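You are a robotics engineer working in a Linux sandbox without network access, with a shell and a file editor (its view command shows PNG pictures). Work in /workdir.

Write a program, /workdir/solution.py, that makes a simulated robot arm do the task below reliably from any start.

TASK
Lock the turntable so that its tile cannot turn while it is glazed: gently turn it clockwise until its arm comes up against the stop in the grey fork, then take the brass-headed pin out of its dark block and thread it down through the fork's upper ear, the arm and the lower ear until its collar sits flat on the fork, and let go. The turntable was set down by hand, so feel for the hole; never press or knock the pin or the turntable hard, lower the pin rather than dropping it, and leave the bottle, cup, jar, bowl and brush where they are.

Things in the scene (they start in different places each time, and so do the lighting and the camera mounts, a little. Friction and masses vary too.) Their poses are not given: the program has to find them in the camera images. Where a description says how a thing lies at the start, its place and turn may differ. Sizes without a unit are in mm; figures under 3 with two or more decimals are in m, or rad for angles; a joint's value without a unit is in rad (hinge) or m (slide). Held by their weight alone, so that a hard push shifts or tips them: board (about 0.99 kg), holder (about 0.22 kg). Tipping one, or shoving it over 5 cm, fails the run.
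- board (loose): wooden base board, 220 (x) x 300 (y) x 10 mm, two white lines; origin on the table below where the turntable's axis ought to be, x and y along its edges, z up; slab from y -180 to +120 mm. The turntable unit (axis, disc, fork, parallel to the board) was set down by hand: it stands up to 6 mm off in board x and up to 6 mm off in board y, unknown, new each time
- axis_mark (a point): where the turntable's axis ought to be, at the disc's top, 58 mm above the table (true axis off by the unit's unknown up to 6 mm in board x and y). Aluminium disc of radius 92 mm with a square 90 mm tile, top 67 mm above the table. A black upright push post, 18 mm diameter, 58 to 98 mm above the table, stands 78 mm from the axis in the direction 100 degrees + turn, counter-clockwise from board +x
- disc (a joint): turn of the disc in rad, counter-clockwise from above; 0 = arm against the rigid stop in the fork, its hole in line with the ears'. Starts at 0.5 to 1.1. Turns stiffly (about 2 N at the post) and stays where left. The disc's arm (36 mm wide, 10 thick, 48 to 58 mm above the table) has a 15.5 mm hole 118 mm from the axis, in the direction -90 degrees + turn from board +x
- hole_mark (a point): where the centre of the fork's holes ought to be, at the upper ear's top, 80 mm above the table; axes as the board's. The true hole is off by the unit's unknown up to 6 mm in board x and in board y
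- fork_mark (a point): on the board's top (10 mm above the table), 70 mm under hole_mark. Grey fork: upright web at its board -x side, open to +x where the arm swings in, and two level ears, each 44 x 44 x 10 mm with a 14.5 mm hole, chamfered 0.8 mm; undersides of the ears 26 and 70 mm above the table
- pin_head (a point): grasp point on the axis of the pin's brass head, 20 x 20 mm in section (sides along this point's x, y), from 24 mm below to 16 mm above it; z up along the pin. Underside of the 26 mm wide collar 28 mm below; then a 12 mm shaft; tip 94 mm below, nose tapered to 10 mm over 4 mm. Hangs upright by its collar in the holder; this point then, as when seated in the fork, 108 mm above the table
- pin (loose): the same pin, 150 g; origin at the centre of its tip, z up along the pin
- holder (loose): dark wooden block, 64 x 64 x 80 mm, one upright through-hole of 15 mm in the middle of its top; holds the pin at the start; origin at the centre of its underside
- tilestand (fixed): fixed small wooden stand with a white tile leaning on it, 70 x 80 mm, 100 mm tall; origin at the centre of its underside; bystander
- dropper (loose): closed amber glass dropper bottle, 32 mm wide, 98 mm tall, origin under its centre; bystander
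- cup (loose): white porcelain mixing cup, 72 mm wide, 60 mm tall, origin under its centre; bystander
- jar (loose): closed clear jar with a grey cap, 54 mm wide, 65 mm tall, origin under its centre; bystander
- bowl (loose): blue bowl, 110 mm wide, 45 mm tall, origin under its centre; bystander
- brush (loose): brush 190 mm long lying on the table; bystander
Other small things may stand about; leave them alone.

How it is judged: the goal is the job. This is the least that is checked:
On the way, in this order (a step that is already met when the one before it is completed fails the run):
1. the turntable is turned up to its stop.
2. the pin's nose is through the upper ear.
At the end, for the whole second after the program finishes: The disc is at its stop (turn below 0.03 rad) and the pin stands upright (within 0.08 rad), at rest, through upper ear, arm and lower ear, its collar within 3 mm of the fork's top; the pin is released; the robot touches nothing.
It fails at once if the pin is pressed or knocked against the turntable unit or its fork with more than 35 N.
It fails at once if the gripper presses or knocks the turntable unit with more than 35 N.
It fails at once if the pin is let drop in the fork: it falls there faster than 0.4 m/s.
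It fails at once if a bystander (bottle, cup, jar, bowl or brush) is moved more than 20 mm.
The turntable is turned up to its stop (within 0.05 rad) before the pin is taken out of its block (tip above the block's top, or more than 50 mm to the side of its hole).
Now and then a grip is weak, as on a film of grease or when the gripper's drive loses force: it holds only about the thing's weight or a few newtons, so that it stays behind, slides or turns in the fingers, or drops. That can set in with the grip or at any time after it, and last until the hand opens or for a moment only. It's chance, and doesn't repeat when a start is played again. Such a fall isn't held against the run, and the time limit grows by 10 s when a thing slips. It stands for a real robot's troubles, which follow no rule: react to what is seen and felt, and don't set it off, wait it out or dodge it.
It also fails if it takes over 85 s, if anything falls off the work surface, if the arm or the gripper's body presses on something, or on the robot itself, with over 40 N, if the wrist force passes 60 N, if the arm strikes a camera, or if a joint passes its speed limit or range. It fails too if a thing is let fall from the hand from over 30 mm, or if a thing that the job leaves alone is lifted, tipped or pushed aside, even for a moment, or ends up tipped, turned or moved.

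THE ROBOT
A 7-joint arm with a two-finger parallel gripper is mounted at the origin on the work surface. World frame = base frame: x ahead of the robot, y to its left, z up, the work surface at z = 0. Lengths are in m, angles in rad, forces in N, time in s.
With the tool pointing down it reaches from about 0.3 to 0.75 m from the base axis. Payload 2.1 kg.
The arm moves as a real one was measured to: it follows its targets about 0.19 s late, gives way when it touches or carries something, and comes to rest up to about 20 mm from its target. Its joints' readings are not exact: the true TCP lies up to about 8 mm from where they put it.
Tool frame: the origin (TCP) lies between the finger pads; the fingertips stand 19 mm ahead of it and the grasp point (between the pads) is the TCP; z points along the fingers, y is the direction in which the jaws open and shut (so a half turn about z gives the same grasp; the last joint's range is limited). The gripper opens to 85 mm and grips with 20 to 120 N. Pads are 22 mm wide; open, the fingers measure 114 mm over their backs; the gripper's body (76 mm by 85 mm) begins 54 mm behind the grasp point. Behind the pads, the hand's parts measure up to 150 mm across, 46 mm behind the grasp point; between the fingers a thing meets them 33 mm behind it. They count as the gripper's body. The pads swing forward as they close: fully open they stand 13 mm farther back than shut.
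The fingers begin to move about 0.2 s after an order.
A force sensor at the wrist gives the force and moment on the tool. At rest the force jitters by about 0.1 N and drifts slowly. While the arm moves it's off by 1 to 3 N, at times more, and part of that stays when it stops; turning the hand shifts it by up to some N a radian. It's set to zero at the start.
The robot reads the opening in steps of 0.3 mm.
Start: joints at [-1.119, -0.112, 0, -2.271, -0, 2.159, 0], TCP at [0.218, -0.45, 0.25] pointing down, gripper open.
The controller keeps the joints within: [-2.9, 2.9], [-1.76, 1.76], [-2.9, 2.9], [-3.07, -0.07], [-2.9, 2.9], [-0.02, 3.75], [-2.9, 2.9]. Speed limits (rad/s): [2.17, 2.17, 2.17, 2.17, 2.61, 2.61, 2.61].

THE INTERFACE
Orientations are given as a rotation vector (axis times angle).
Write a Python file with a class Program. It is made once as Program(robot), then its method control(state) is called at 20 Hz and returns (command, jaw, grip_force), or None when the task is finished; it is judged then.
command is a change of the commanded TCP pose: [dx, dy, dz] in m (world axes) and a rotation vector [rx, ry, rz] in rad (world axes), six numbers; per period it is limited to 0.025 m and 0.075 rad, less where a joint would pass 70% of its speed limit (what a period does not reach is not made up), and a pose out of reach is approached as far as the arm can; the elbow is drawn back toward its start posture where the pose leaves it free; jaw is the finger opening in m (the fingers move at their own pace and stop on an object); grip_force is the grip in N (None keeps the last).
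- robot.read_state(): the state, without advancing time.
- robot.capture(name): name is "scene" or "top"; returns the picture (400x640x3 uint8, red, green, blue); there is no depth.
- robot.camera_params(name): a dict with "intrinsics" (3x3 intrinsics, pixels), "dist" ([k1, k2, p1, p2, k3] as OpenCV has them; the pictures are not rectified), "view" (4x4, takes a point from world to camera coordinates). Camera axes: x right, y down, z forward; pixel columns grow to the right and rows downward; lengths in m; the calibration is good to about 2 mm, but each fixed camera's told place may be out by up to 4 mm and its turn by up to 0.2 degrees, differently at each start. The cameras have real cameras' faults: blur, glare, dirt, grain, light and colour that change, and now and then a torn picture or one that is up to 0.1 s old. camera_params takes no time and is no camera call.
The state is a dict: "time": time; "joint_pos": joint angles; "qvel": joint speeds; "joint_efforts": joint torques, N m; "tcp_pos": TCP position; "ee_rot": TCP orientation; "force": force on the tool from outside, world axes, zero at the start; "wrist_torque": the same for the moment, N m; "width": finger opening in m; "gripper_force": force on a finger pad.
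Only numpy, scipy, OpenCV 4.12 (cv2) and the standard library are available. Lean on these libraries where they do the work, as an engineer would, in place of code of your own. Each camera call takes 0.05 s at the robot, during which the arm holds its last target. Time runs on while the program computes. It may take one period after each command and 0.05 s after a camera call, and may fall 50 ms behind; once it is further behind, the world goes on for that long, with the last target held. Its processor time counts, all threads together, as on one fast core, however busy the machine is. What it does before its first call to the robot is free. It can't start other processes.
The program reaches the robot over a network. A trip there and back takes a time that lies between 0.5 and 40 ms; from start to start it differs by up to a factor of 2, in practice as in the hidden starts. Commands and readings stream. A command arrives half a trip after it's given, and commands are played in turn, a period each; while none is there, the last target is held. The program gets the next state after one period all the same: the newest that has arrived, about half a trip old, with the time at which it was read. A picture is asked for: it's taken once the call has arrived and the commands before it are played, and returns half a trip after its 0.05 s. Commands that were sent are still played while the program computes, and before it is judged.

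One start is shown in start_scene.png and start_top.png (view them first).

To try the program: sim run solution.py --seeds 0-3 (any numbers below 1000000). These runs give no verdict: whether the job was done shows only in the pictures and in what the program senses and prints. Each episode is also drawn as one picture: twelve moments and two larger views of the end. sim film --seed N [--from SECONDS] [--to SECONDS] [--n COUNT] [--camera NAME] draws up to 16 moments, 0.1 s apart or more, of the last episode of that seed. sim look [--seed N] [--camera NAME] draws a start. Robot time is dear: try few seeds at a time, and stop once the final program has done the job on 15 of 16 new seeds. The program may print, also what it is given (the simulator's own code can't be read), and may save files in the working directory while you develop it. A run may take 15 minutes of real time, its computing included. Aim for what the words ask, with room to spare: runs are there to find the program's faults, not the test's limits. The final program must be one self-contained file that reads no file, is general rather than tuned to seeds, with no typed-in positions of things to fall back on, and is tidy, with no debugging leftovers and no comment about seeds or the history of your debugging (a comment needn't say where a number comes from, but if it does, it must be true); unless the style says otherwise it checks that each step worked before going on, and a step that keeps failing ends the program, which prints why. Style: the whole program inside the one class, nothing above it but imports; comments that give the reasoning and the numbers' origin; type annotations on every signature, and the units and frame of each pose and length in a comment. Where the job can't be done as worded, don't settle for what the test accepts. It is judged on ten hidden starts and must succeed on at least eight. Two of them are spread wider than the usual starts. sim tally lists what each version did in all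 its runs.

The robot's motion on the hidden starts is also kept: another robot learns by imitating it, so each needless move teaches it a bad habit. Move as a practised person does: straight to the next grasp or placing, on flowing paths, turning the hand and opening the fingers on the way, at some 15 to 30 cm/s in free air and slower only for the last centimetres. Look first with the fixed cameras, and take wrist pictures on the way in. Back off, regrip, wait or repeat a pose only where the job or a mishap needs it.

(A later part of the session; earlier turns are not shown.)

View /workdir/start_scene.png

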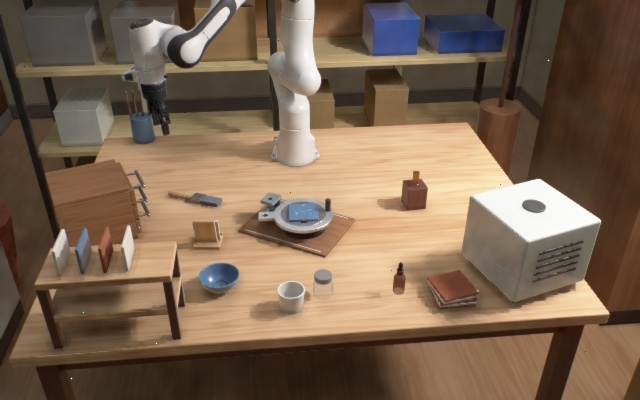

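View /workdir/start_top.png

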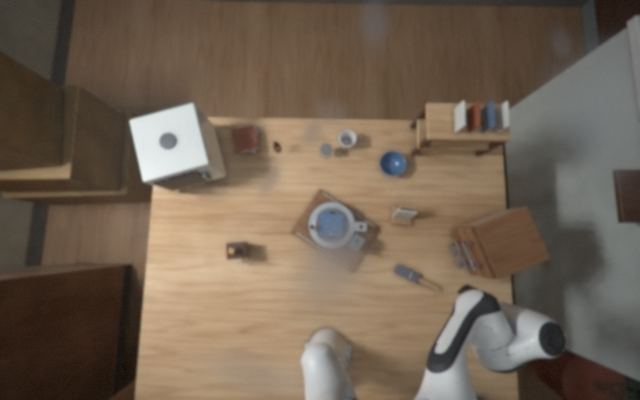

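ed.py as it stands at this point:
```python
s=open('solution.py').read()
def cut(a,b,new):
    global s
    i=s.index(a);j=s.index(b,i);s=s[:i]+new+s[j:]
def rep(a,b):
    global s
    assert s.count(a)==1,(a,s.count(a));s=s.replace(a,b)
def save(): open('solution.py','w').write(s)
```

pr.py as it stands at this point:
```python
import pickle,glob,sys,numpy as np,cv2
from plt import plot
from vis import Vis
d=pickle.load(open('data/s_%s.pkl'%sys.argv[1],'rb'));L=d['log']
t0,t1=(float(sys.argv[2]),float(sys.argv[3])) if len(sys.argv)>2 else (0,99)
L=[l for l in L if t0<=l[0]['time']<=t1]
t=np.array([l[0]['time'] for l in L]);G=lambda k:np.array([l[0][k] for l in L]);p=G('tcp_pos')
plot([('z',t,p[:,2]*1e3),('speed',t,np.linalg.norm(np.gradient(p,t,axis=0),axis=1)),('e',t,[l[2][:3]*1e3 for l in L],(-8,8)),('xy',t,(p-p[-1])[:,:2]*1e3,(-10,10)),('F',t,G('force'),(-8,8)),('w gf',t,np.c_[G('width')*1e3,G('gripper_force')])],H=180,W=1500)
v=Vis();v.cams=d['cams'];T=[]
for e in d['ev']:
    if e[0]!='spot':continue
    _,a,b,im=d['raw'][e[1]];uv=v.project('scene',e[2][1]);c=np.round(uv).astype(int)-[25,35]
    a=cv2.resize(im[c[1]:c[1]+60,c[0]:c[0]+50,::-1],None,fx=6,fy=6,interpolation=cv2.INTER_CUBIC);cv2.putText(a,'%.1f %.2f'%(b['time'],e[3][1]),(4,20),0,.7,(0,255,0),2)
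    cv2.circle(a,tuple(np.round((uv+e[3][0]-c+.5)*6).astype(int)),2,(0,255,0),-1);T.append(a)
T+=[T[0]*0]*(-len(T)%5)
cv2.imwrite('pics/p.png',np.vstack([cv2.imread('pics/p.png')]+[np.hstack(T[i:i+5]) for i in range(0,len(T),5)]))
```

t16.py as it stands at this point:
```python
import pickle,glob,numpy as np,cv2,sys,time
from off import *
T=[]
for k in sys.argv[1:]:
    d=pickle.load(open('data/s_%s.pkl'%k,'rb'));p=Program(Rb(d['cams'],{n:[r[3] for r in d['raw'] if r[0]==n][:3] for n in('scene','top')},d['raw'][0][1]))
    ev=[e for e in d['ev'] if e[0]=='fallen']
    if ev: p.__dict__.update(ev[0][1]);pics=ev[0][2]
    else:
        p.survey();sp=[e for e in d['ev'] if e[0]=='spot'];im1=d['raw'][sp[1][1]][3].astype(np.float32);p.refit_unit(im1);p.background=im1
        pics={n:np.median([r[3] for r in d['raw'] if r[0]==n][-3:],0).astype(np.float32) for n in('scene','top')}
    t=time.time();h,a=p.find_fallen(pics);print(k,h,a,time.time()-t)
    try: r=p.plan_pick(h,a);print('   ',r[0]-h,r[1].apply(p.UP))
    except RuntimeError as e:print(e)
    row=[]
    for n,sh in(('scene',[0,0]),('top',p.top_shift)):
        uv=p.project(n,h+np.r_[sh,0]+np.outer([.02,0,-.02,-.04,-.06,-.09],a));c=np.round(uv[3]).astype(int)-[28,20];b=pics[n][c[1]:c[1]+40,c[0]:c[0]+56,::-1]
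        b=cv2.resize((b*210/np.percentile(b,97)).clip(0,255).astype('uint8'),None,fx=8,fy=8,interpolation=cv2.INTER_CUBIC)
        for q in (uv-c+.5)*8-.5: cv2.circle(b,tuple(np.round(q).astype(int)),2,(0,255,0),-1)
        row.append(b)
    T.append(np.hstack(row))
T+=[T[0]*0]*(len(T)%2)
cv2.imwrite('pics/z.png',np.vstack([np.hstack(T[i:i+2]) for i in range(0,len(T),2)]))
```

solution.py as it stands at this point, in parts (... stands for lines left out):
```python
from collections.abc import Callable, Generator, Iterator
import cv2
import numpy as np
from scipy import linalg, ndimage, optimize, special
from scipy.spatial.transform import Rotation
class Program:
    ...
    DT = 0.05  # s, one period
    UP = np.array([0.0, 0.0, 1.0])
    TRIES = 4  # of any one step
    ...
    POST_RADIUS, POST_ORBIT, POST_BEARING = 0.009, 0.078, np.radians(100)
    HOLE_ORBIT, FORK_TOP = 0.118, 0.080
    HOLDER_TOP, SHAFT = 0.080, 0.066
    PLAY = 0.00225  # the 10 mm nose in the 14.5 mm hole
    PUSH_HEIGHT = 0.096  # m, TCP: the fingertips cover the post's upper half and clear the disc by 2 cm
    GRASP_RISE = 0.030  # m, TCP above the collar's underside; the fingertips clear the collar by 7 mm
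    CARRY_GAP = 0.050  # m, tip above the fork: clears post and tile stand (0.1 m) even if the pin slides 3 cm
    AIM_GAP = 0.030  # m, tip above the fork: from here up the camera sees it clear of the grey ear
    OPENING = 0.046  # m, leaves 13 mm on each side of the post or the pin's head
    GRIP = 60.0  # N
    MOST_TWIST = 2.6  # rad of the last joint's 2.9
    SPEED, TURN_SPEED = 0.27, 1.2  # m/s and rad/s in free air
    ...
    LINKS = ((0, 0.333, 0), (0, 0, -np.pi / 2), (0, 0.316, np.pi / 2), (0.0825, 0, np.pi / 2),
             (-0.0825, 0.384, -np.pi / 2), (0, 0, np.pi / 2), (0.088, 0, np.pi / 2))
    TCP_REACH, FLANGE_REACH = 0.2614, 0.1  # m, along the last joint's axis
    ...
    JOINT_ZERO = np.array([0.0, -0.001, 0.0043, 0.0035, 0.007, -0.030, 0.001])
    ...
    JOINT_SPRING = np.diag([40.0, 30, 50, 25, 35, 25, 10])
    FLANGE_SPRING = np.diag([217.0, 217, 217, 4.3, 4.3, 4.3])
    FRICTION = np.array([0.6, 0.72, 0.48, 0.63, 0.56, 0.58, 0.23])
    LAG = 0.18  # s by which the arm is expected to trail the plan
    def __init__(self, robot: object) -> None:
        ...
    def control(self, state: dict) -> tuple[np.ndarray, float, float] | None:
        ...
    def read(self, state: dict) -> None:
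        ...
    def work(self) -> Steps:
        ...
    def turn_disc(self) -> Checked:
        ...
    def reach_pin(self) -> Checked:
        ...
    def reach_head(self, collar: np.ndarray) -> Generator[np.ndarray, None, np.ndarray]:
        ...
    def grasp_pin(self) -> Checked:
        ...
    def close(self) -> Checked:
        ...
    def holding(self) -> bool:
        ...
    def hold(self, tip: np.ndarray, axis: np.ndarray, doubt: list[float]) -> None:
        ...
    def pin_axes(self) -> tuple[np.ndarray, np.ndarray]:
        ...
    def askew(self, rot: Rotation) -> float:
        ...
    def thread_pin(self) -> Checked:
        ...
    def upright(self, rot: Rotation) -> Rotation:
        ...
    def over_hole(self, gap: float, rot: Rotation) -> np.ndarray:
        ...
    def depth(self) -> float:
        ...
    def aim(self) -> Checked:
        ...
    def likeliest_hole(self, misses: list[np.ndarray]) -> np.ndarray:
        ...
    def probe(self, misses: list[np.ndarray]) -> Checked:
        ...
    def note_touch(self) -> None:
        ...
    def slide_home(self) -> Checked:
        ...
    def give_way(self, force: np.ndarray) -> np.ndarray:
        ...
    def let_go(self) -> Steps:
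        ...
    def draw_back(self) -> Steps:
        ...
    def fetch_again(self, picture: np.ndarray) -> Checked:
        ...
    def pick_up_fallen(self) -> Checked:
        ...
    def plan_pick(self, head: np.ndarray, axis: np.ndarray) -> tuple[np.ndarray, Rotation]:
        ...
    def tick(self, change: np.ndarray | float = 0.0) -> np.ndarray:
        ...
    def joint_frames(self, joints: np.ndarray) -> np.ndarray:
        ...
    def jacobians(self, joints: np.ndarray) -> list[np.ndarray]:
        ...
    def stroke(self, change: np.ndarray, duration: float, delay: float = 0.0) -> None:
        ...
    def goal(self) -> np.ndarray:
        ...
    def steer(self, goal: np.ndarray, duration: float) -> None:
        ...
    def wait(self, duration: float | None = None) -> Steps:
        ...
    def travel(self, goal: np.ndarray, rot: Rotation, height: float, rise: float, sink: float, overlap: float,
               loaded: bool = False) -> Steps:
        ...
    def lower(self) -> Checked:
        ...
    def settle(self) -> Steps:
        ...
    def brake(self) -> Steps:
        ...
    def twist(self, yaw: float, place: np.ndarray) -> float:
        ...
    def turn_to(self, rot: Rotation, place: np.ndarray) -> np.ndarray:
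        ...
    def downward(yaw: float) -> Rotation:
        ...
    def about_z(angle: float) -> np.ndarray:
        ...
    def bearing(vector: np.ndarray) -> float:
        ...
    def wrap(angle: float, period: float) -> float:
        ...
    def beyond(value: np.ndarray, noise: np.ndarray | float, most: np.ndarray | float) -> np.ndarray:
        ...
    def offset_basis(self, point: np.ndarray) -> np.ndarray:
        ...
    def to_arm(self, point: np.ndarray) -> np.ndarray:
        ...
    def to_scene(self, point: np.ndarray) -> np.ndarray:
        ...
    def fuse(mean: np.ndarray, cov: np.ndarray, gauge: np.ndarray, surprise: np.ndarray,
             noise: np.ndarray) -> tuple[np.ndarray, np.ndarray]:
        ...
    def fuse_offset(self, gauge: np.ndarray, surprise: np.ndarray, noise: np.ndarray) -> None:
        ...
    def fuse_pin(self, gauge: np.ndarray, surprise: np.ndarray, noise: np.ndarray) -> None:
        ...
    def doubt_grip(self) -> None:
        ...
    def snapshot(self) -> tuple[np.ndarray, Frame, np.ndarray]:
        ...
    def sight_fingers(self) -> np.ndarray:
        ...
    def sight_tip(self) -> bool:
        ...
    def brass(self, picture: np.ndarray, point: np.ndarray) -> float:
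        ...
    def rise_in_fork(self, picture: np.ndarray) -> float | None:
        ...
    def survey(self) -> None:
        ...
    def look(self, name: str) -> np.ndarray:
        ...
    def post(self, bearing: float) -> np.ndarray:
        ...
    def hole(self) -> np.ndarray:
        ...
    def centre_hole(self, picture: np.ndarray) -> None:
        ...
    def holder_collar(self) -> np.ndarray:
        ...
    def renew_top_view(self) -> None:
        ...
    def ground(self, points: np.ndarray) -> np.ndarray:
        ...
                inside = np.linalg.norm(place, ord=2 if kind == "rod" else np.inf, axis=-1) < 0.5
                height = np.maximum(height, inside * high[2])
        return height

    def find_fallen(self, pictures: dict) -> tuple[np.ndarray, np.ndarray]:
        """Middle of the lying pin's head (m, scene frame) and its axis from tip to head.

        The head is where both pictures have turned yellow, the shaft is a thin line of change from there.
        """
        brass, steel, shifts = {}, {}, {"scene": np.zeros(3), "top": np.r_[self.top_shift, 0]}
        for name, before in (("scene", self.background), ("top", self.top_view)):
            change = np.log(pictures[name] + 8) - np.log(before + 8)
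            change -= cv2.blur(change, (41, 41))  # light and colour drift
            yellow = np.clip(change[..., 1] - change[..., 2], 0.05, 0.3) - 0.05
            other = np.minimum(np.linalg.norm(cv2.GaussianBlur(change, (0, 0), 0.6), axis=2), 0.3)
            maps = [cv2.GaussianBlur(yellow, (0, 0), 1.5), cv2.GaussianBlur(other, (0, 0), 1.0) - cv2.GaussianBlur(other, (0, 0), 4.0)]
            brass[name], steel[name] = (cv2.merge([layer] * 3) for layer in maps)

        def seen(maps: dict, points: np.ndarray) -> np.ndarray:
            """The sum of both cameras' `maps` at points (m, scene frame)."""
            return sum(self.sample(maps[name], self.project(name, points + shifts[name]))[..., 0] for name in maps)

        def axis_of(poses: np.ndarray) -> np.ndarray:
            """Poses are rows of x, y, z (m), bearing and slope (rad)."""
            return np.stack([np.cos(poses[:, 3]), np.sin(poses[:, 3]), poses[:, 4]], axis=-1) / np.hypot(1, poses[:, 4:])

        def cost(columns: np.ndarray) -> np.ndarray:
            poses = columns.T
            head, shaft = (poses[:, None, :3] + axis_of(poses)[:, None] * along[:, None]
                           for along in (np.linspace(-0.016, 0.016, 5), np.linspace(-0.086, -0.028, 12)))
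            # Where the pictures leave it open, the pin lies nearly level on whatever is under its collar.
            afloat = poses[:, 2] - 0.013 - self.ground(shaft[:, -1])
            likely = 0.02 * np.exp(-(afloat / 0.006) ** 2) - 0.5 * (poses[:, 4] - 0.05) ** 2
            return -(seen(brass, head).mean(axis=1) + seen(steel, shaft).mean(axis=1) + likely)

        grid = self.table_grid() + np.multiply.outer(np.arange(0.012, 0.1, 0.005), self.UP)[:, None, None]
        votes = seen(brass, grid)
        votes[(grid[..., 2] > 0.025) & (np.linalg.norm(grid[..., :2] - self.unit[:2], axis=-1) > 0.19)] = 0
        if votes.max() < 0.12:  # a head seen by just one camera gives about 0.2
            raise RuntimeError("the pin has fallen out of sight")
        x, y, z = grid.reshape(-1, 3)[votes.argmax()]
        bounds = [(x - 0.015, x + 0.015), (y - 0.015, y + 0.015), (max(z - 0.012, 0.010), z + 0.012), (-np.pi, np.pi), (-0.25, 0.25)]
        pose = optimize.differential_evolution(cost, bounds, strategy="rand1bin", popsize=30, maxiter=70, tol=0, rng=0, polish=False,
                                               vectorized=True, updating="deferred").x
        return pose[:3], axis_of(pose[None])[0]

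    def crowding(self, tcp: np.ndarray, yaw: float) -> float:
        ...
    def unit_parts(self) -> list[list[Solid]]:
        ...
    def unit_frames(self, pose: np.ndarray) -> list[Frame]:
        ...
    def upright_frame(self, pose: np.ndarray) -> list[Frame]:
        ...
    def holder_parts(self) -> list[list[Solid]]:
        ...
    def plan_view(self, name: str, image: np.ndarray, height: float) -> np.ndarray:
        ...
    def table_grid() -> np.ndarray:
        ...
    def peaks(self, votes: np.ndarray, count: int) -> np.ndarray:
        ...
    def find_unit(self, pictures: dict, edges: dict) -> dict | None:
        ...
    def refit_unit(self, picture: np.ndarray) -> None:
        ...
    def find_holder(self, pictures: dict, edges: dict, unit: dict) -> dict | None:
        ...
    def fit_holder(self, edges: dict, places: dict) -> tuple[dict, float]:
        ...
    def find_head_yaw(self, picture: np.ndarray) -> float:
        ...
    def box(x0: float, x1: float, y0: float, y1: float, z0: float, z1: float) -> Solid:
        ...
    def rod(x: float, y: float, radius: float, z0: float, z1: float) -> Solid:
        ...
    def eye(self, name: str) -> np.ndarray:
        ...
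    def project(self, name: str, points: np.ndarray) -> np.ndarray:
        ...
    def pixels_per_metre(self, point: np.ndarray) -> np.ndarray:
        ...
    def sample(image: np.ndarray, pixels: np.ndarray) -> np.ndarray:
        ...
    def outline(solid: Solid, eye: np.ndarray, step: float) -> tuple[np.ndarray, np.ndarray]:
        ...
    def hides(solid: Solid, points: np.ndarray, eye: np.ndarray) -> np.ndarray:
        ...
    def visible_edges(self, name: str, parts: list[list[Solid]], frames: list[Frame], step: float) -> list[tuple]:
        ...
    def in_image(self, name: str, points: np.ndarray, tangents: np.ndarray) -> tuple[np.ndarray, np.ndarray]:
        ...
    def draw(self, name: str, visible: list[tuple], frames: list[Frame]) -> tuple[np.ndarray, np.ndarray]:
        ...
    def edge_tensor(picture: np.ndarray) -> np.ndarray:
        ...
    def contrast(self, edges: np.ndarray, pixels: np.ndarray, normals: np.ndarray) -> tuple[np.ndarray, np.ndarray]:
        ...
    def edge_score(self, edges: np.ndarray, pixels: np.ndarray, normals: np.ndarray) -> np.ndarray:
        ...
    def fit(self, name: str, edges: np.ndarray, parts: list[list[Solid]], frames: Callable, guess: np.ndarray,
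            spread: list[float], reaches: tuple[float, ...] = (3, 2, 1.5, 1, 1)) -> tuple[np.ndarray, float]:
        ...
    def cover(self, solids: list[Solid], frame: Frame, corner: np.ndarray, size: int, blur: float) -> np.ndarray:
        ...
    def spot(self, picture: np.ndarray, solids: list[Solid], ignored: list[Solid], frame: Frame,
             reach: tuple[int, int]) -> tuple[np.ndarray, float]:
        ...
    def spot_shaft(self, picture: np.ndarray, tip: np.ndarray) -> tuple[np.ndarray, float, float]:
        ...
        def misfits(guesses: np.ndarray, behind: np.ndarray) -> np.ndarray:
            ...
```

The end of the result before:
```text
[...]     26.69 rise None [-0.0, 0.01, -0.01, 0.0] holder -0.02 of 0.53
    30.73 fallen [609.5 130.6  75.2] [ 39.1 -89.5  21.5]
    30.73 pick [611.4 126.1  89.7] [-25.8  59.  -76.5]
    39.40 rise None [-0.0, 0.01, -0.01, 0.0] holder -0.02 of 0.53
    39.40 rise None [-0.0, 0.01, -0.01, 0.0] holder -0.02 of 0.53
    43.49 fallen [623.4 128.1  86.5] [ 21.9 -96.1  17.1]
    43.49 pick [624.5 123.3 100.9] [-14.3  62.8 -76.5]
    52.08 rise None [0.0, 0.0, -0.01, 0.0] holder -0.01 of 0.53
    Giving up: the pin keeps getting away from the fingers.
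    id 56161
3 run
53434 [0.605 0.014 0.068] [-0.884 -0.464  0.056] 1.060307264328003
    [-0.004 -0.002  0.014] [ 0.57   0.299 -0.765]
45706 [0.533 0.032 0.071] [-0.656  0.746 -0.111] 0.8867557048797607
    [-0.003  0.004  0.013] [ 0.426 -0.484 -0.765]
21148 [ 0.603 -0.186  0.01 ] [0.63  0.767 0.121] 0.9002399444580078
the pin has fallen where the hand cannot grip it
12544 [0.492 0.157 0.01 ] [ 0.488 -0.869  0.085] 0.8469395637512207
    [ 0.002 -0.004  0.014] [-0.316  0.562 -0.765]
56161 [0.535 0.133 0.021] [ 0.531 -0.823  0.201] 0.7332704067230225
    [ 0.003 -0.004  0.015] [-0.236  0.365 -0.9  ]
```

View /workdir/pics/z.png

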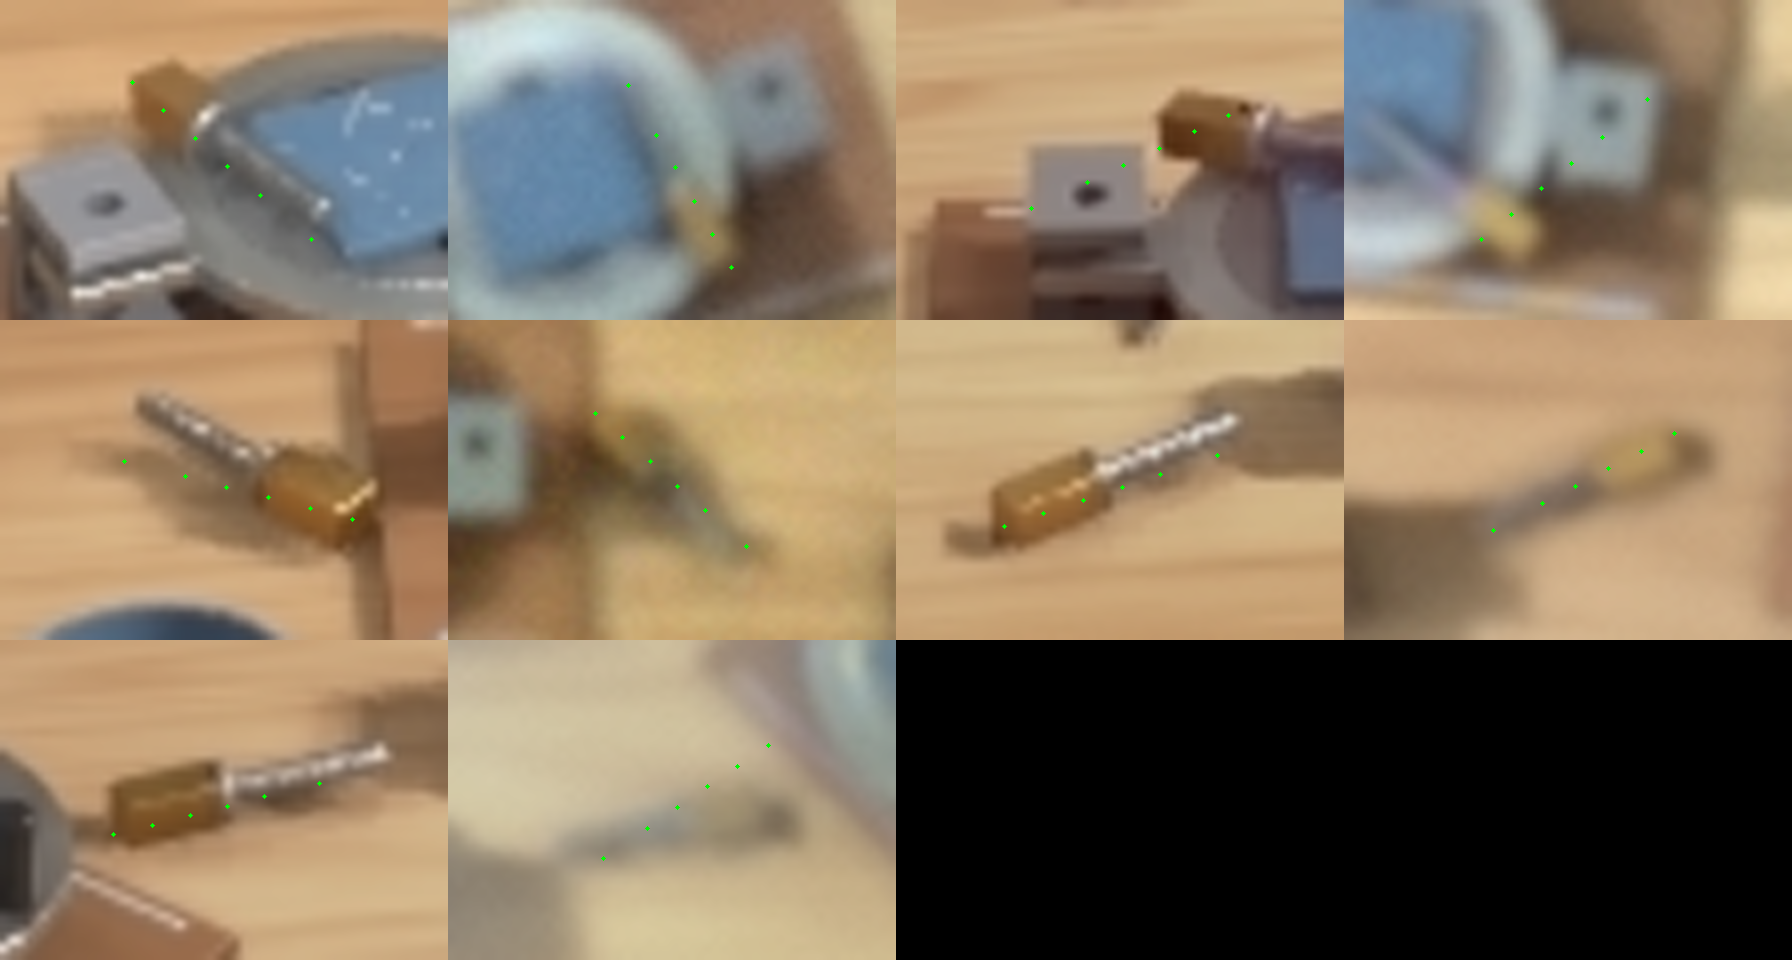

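```bash
cd /workdir; python3 - <<'E'
from ed import *
cut("        The head is where both pictures have turned yellow","        grid = self.table_grid() + np.multiply",'''        The head is where both pictures have turned yellow, and the pin's flanks are new edges.
        """
        brass, edges, shifts = {}, {}, {"scene": np.zeros(3), "top": np.r_[self.top_shift, 0]}
        for name, before in (("scene", self.background), ("top", self.top_view)):
            change = np.log(pictures[name] + 8) - np.log(before + 8)
            change -= cv2.blur(change, (41, 41))  # light and colour drift
            # Shadows are a little yellow too, in step with their darkness.
            yellow = np.clip(change[..., 1] - change[..., 2] + 0.15 * np.minimum(change[..., 0], 0), 0.03, 0.2) - 0.03
            brass[name] = cv2.merge([cv2.GaussianBlur(yellow, (0, 0), 1.5)] * 3)
            edges[name] = self.edge_tensor(100 + 100 * change)

        def yellowness(points: np.ndarray) -> np.ndarray:
            """Summed over both cameras, at points (m, scene frame)."""
            return sum(self.sample(brass[name], self.project(name, points + shifts[name]))[..., 0] for name in brass)

        def axis_of(poses: np.ndarray) -> np.ndarray:
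            """Poses are rows of the head's x, y, z (m), and the axis' bearing and slope (rad)."""
            return np.stack([np.cos(poses[:, 3]), np.sin(poses[:, 3]), poses[:, 4]], axis=-1) / np.hypot(1, poses[:, 4:])

        def cost(columns: np.ndarray) -> np.ndarray:
            poses = columns.T
            head, axis = poses[:, None, :3], axis_of(poses)[:, None]
            along = np.tile(np.r_[np.linspace(-0.016, 0.016, 5), np.linspace(-0.086, -0.028, 8)], 2)[:, None]  # m from the head
            merit = 2 * yellowness(head + axis * along[:5]).mean(axis=1)
            for name, weight in (("scene", 1.0), ("top", 0.5)):
                flank = np.cross(axis, self.eye(name) - head)
                flank /= np.linalg.norm(flank, axis=-1, keepdims=True)
                square = 0.0095 * (np.abs(flank[..., 2:]) + np.linalg.norm(flank[..., :2], axis=-1, keepdims=True))
                points = head + axis * along + flank * np.where(along > -0.02, square, 0.006) * np.repeat([1, -1], 13)[:, None]
                merit += weight * self.edge_score(edges[name], *self.in_image(name, points + shifts[name], axis))
            # Where the pictures leave it open, the pin lies on whatever is under its collar, tipped onto its heavy head.
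            afloat = poses[:, 2] - 0.012 - self.ground(head - 0.022 * axis)[:, 0]
            return 2 * (poses[:, 4] + 0.05) ** 2 - 0.1 * np.exp(-(afloat / 0.005) ** 2) - merit

''')
rep("votes = seen(brass, grid)","votes = yellowness(grid)")
rep("if votes.max() < 0.12:  # a head seen by just one camera gives about 0.2","if votes.max() < 0.08:  # a head seen by just one camera gives about 0.15")
cut("        bounds = [(x - 0.015","        return pose[:3], axis_of",'''        bounds = [(x - 0.015, x + 0.015), (y - 0.012, y + 0.012), (max(z - 0.012, 0.010), z + 0.012), (-np.pi, np.pi), (-0.25, 0.25)]
        pose = optimize.differential_evolution(cost, bounds, strategy="rand1bin", popsize=30, maxiter=80, tol=0, rng=0, polish=False,
                                               vectorized=True, updating="deferred").x
''')
save()
t=open('t16.py').read()
t=t.replace("for k in sys.argv[1:]:","for k in sys.argv[1:]:\n    k,_,j=k.partition(':');j=int(j or 0)").replace("ev[0][","ev[j][")
open('t16.py','w').write(t)
E
OMP_NUM_THREADS=1 python3 t16.py 53434 45706 45706:1 45706:2 21148 12544 56161 56161:1 56161:2 50857; python3 pr.py 53434 24 46
```

View /workdir/pics/z.png

View /workdir/pics/p.png

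```text
53434 [0.606 0.02  0.071] [-0.888 -0.453 -0.077] 1.3492543697357178
    [-0.004 -0.002  0.013] [ 0.574  0.293 -0.765]
45706 [0.531 0.036 0.069] [-0.708 -0.695 -0.125] 1.0802602767944336
    [-0.004 -0.003  0.022] [ 0.31   0.305 -0.9  ]
45706 [0.525 0.039 0.069] [-0.167 -0.986 -0.029] 1.208265781402588
    [-0.001 -0.005  0.013] [ 0.107  0.635 -0.765]
45706 [0.517 0.041 0.068] [ 0.02  -1.    -0.008] 1.192544937133789
    [ 0.    -0.005  0.013] [-0.013  0.644 -0.765]
21148 [ 0.604 -0.19   0.012] [0.568 0.822 0.037] 0.9940714836120605
the pin has fallen where the hand cannot grip it
12544 [0.492 0.159 0.012] [ 0.391 -0.92  -0.01 ] 1.011932134628296
    [ 0.002 -0.005  0.013] [-0.252  0.593 -0.765]
56161 [0.529 0.14  0.026] [ 0.345 -0.938 -0.001] 1.1213054656982422
    [ 0.002 -0.005  0.013] [-0.15   0.408 -0.9  ]
56161 [0.505 0.149 0.012] [ 0.167 -0.985 -0.042] 1.0905907154083252
    [ 0.001 -0.005  0.013] [-0.073  0.429 -0.9  ]
56161 [0.514 0.149 0.013] [ 0.106 -0.994  0.003] 0.967982292175293
    [ 0.001 -0.005  0.014] [-0.046  0.432 -0.9  ]
50857 [ 0.644 -0.149  0.092] [-0.242 -0.962 -0.125] 0.985065221786499
    [-0.001 -0.005  0.013] [ 0.157  0.625 -0.765]
```

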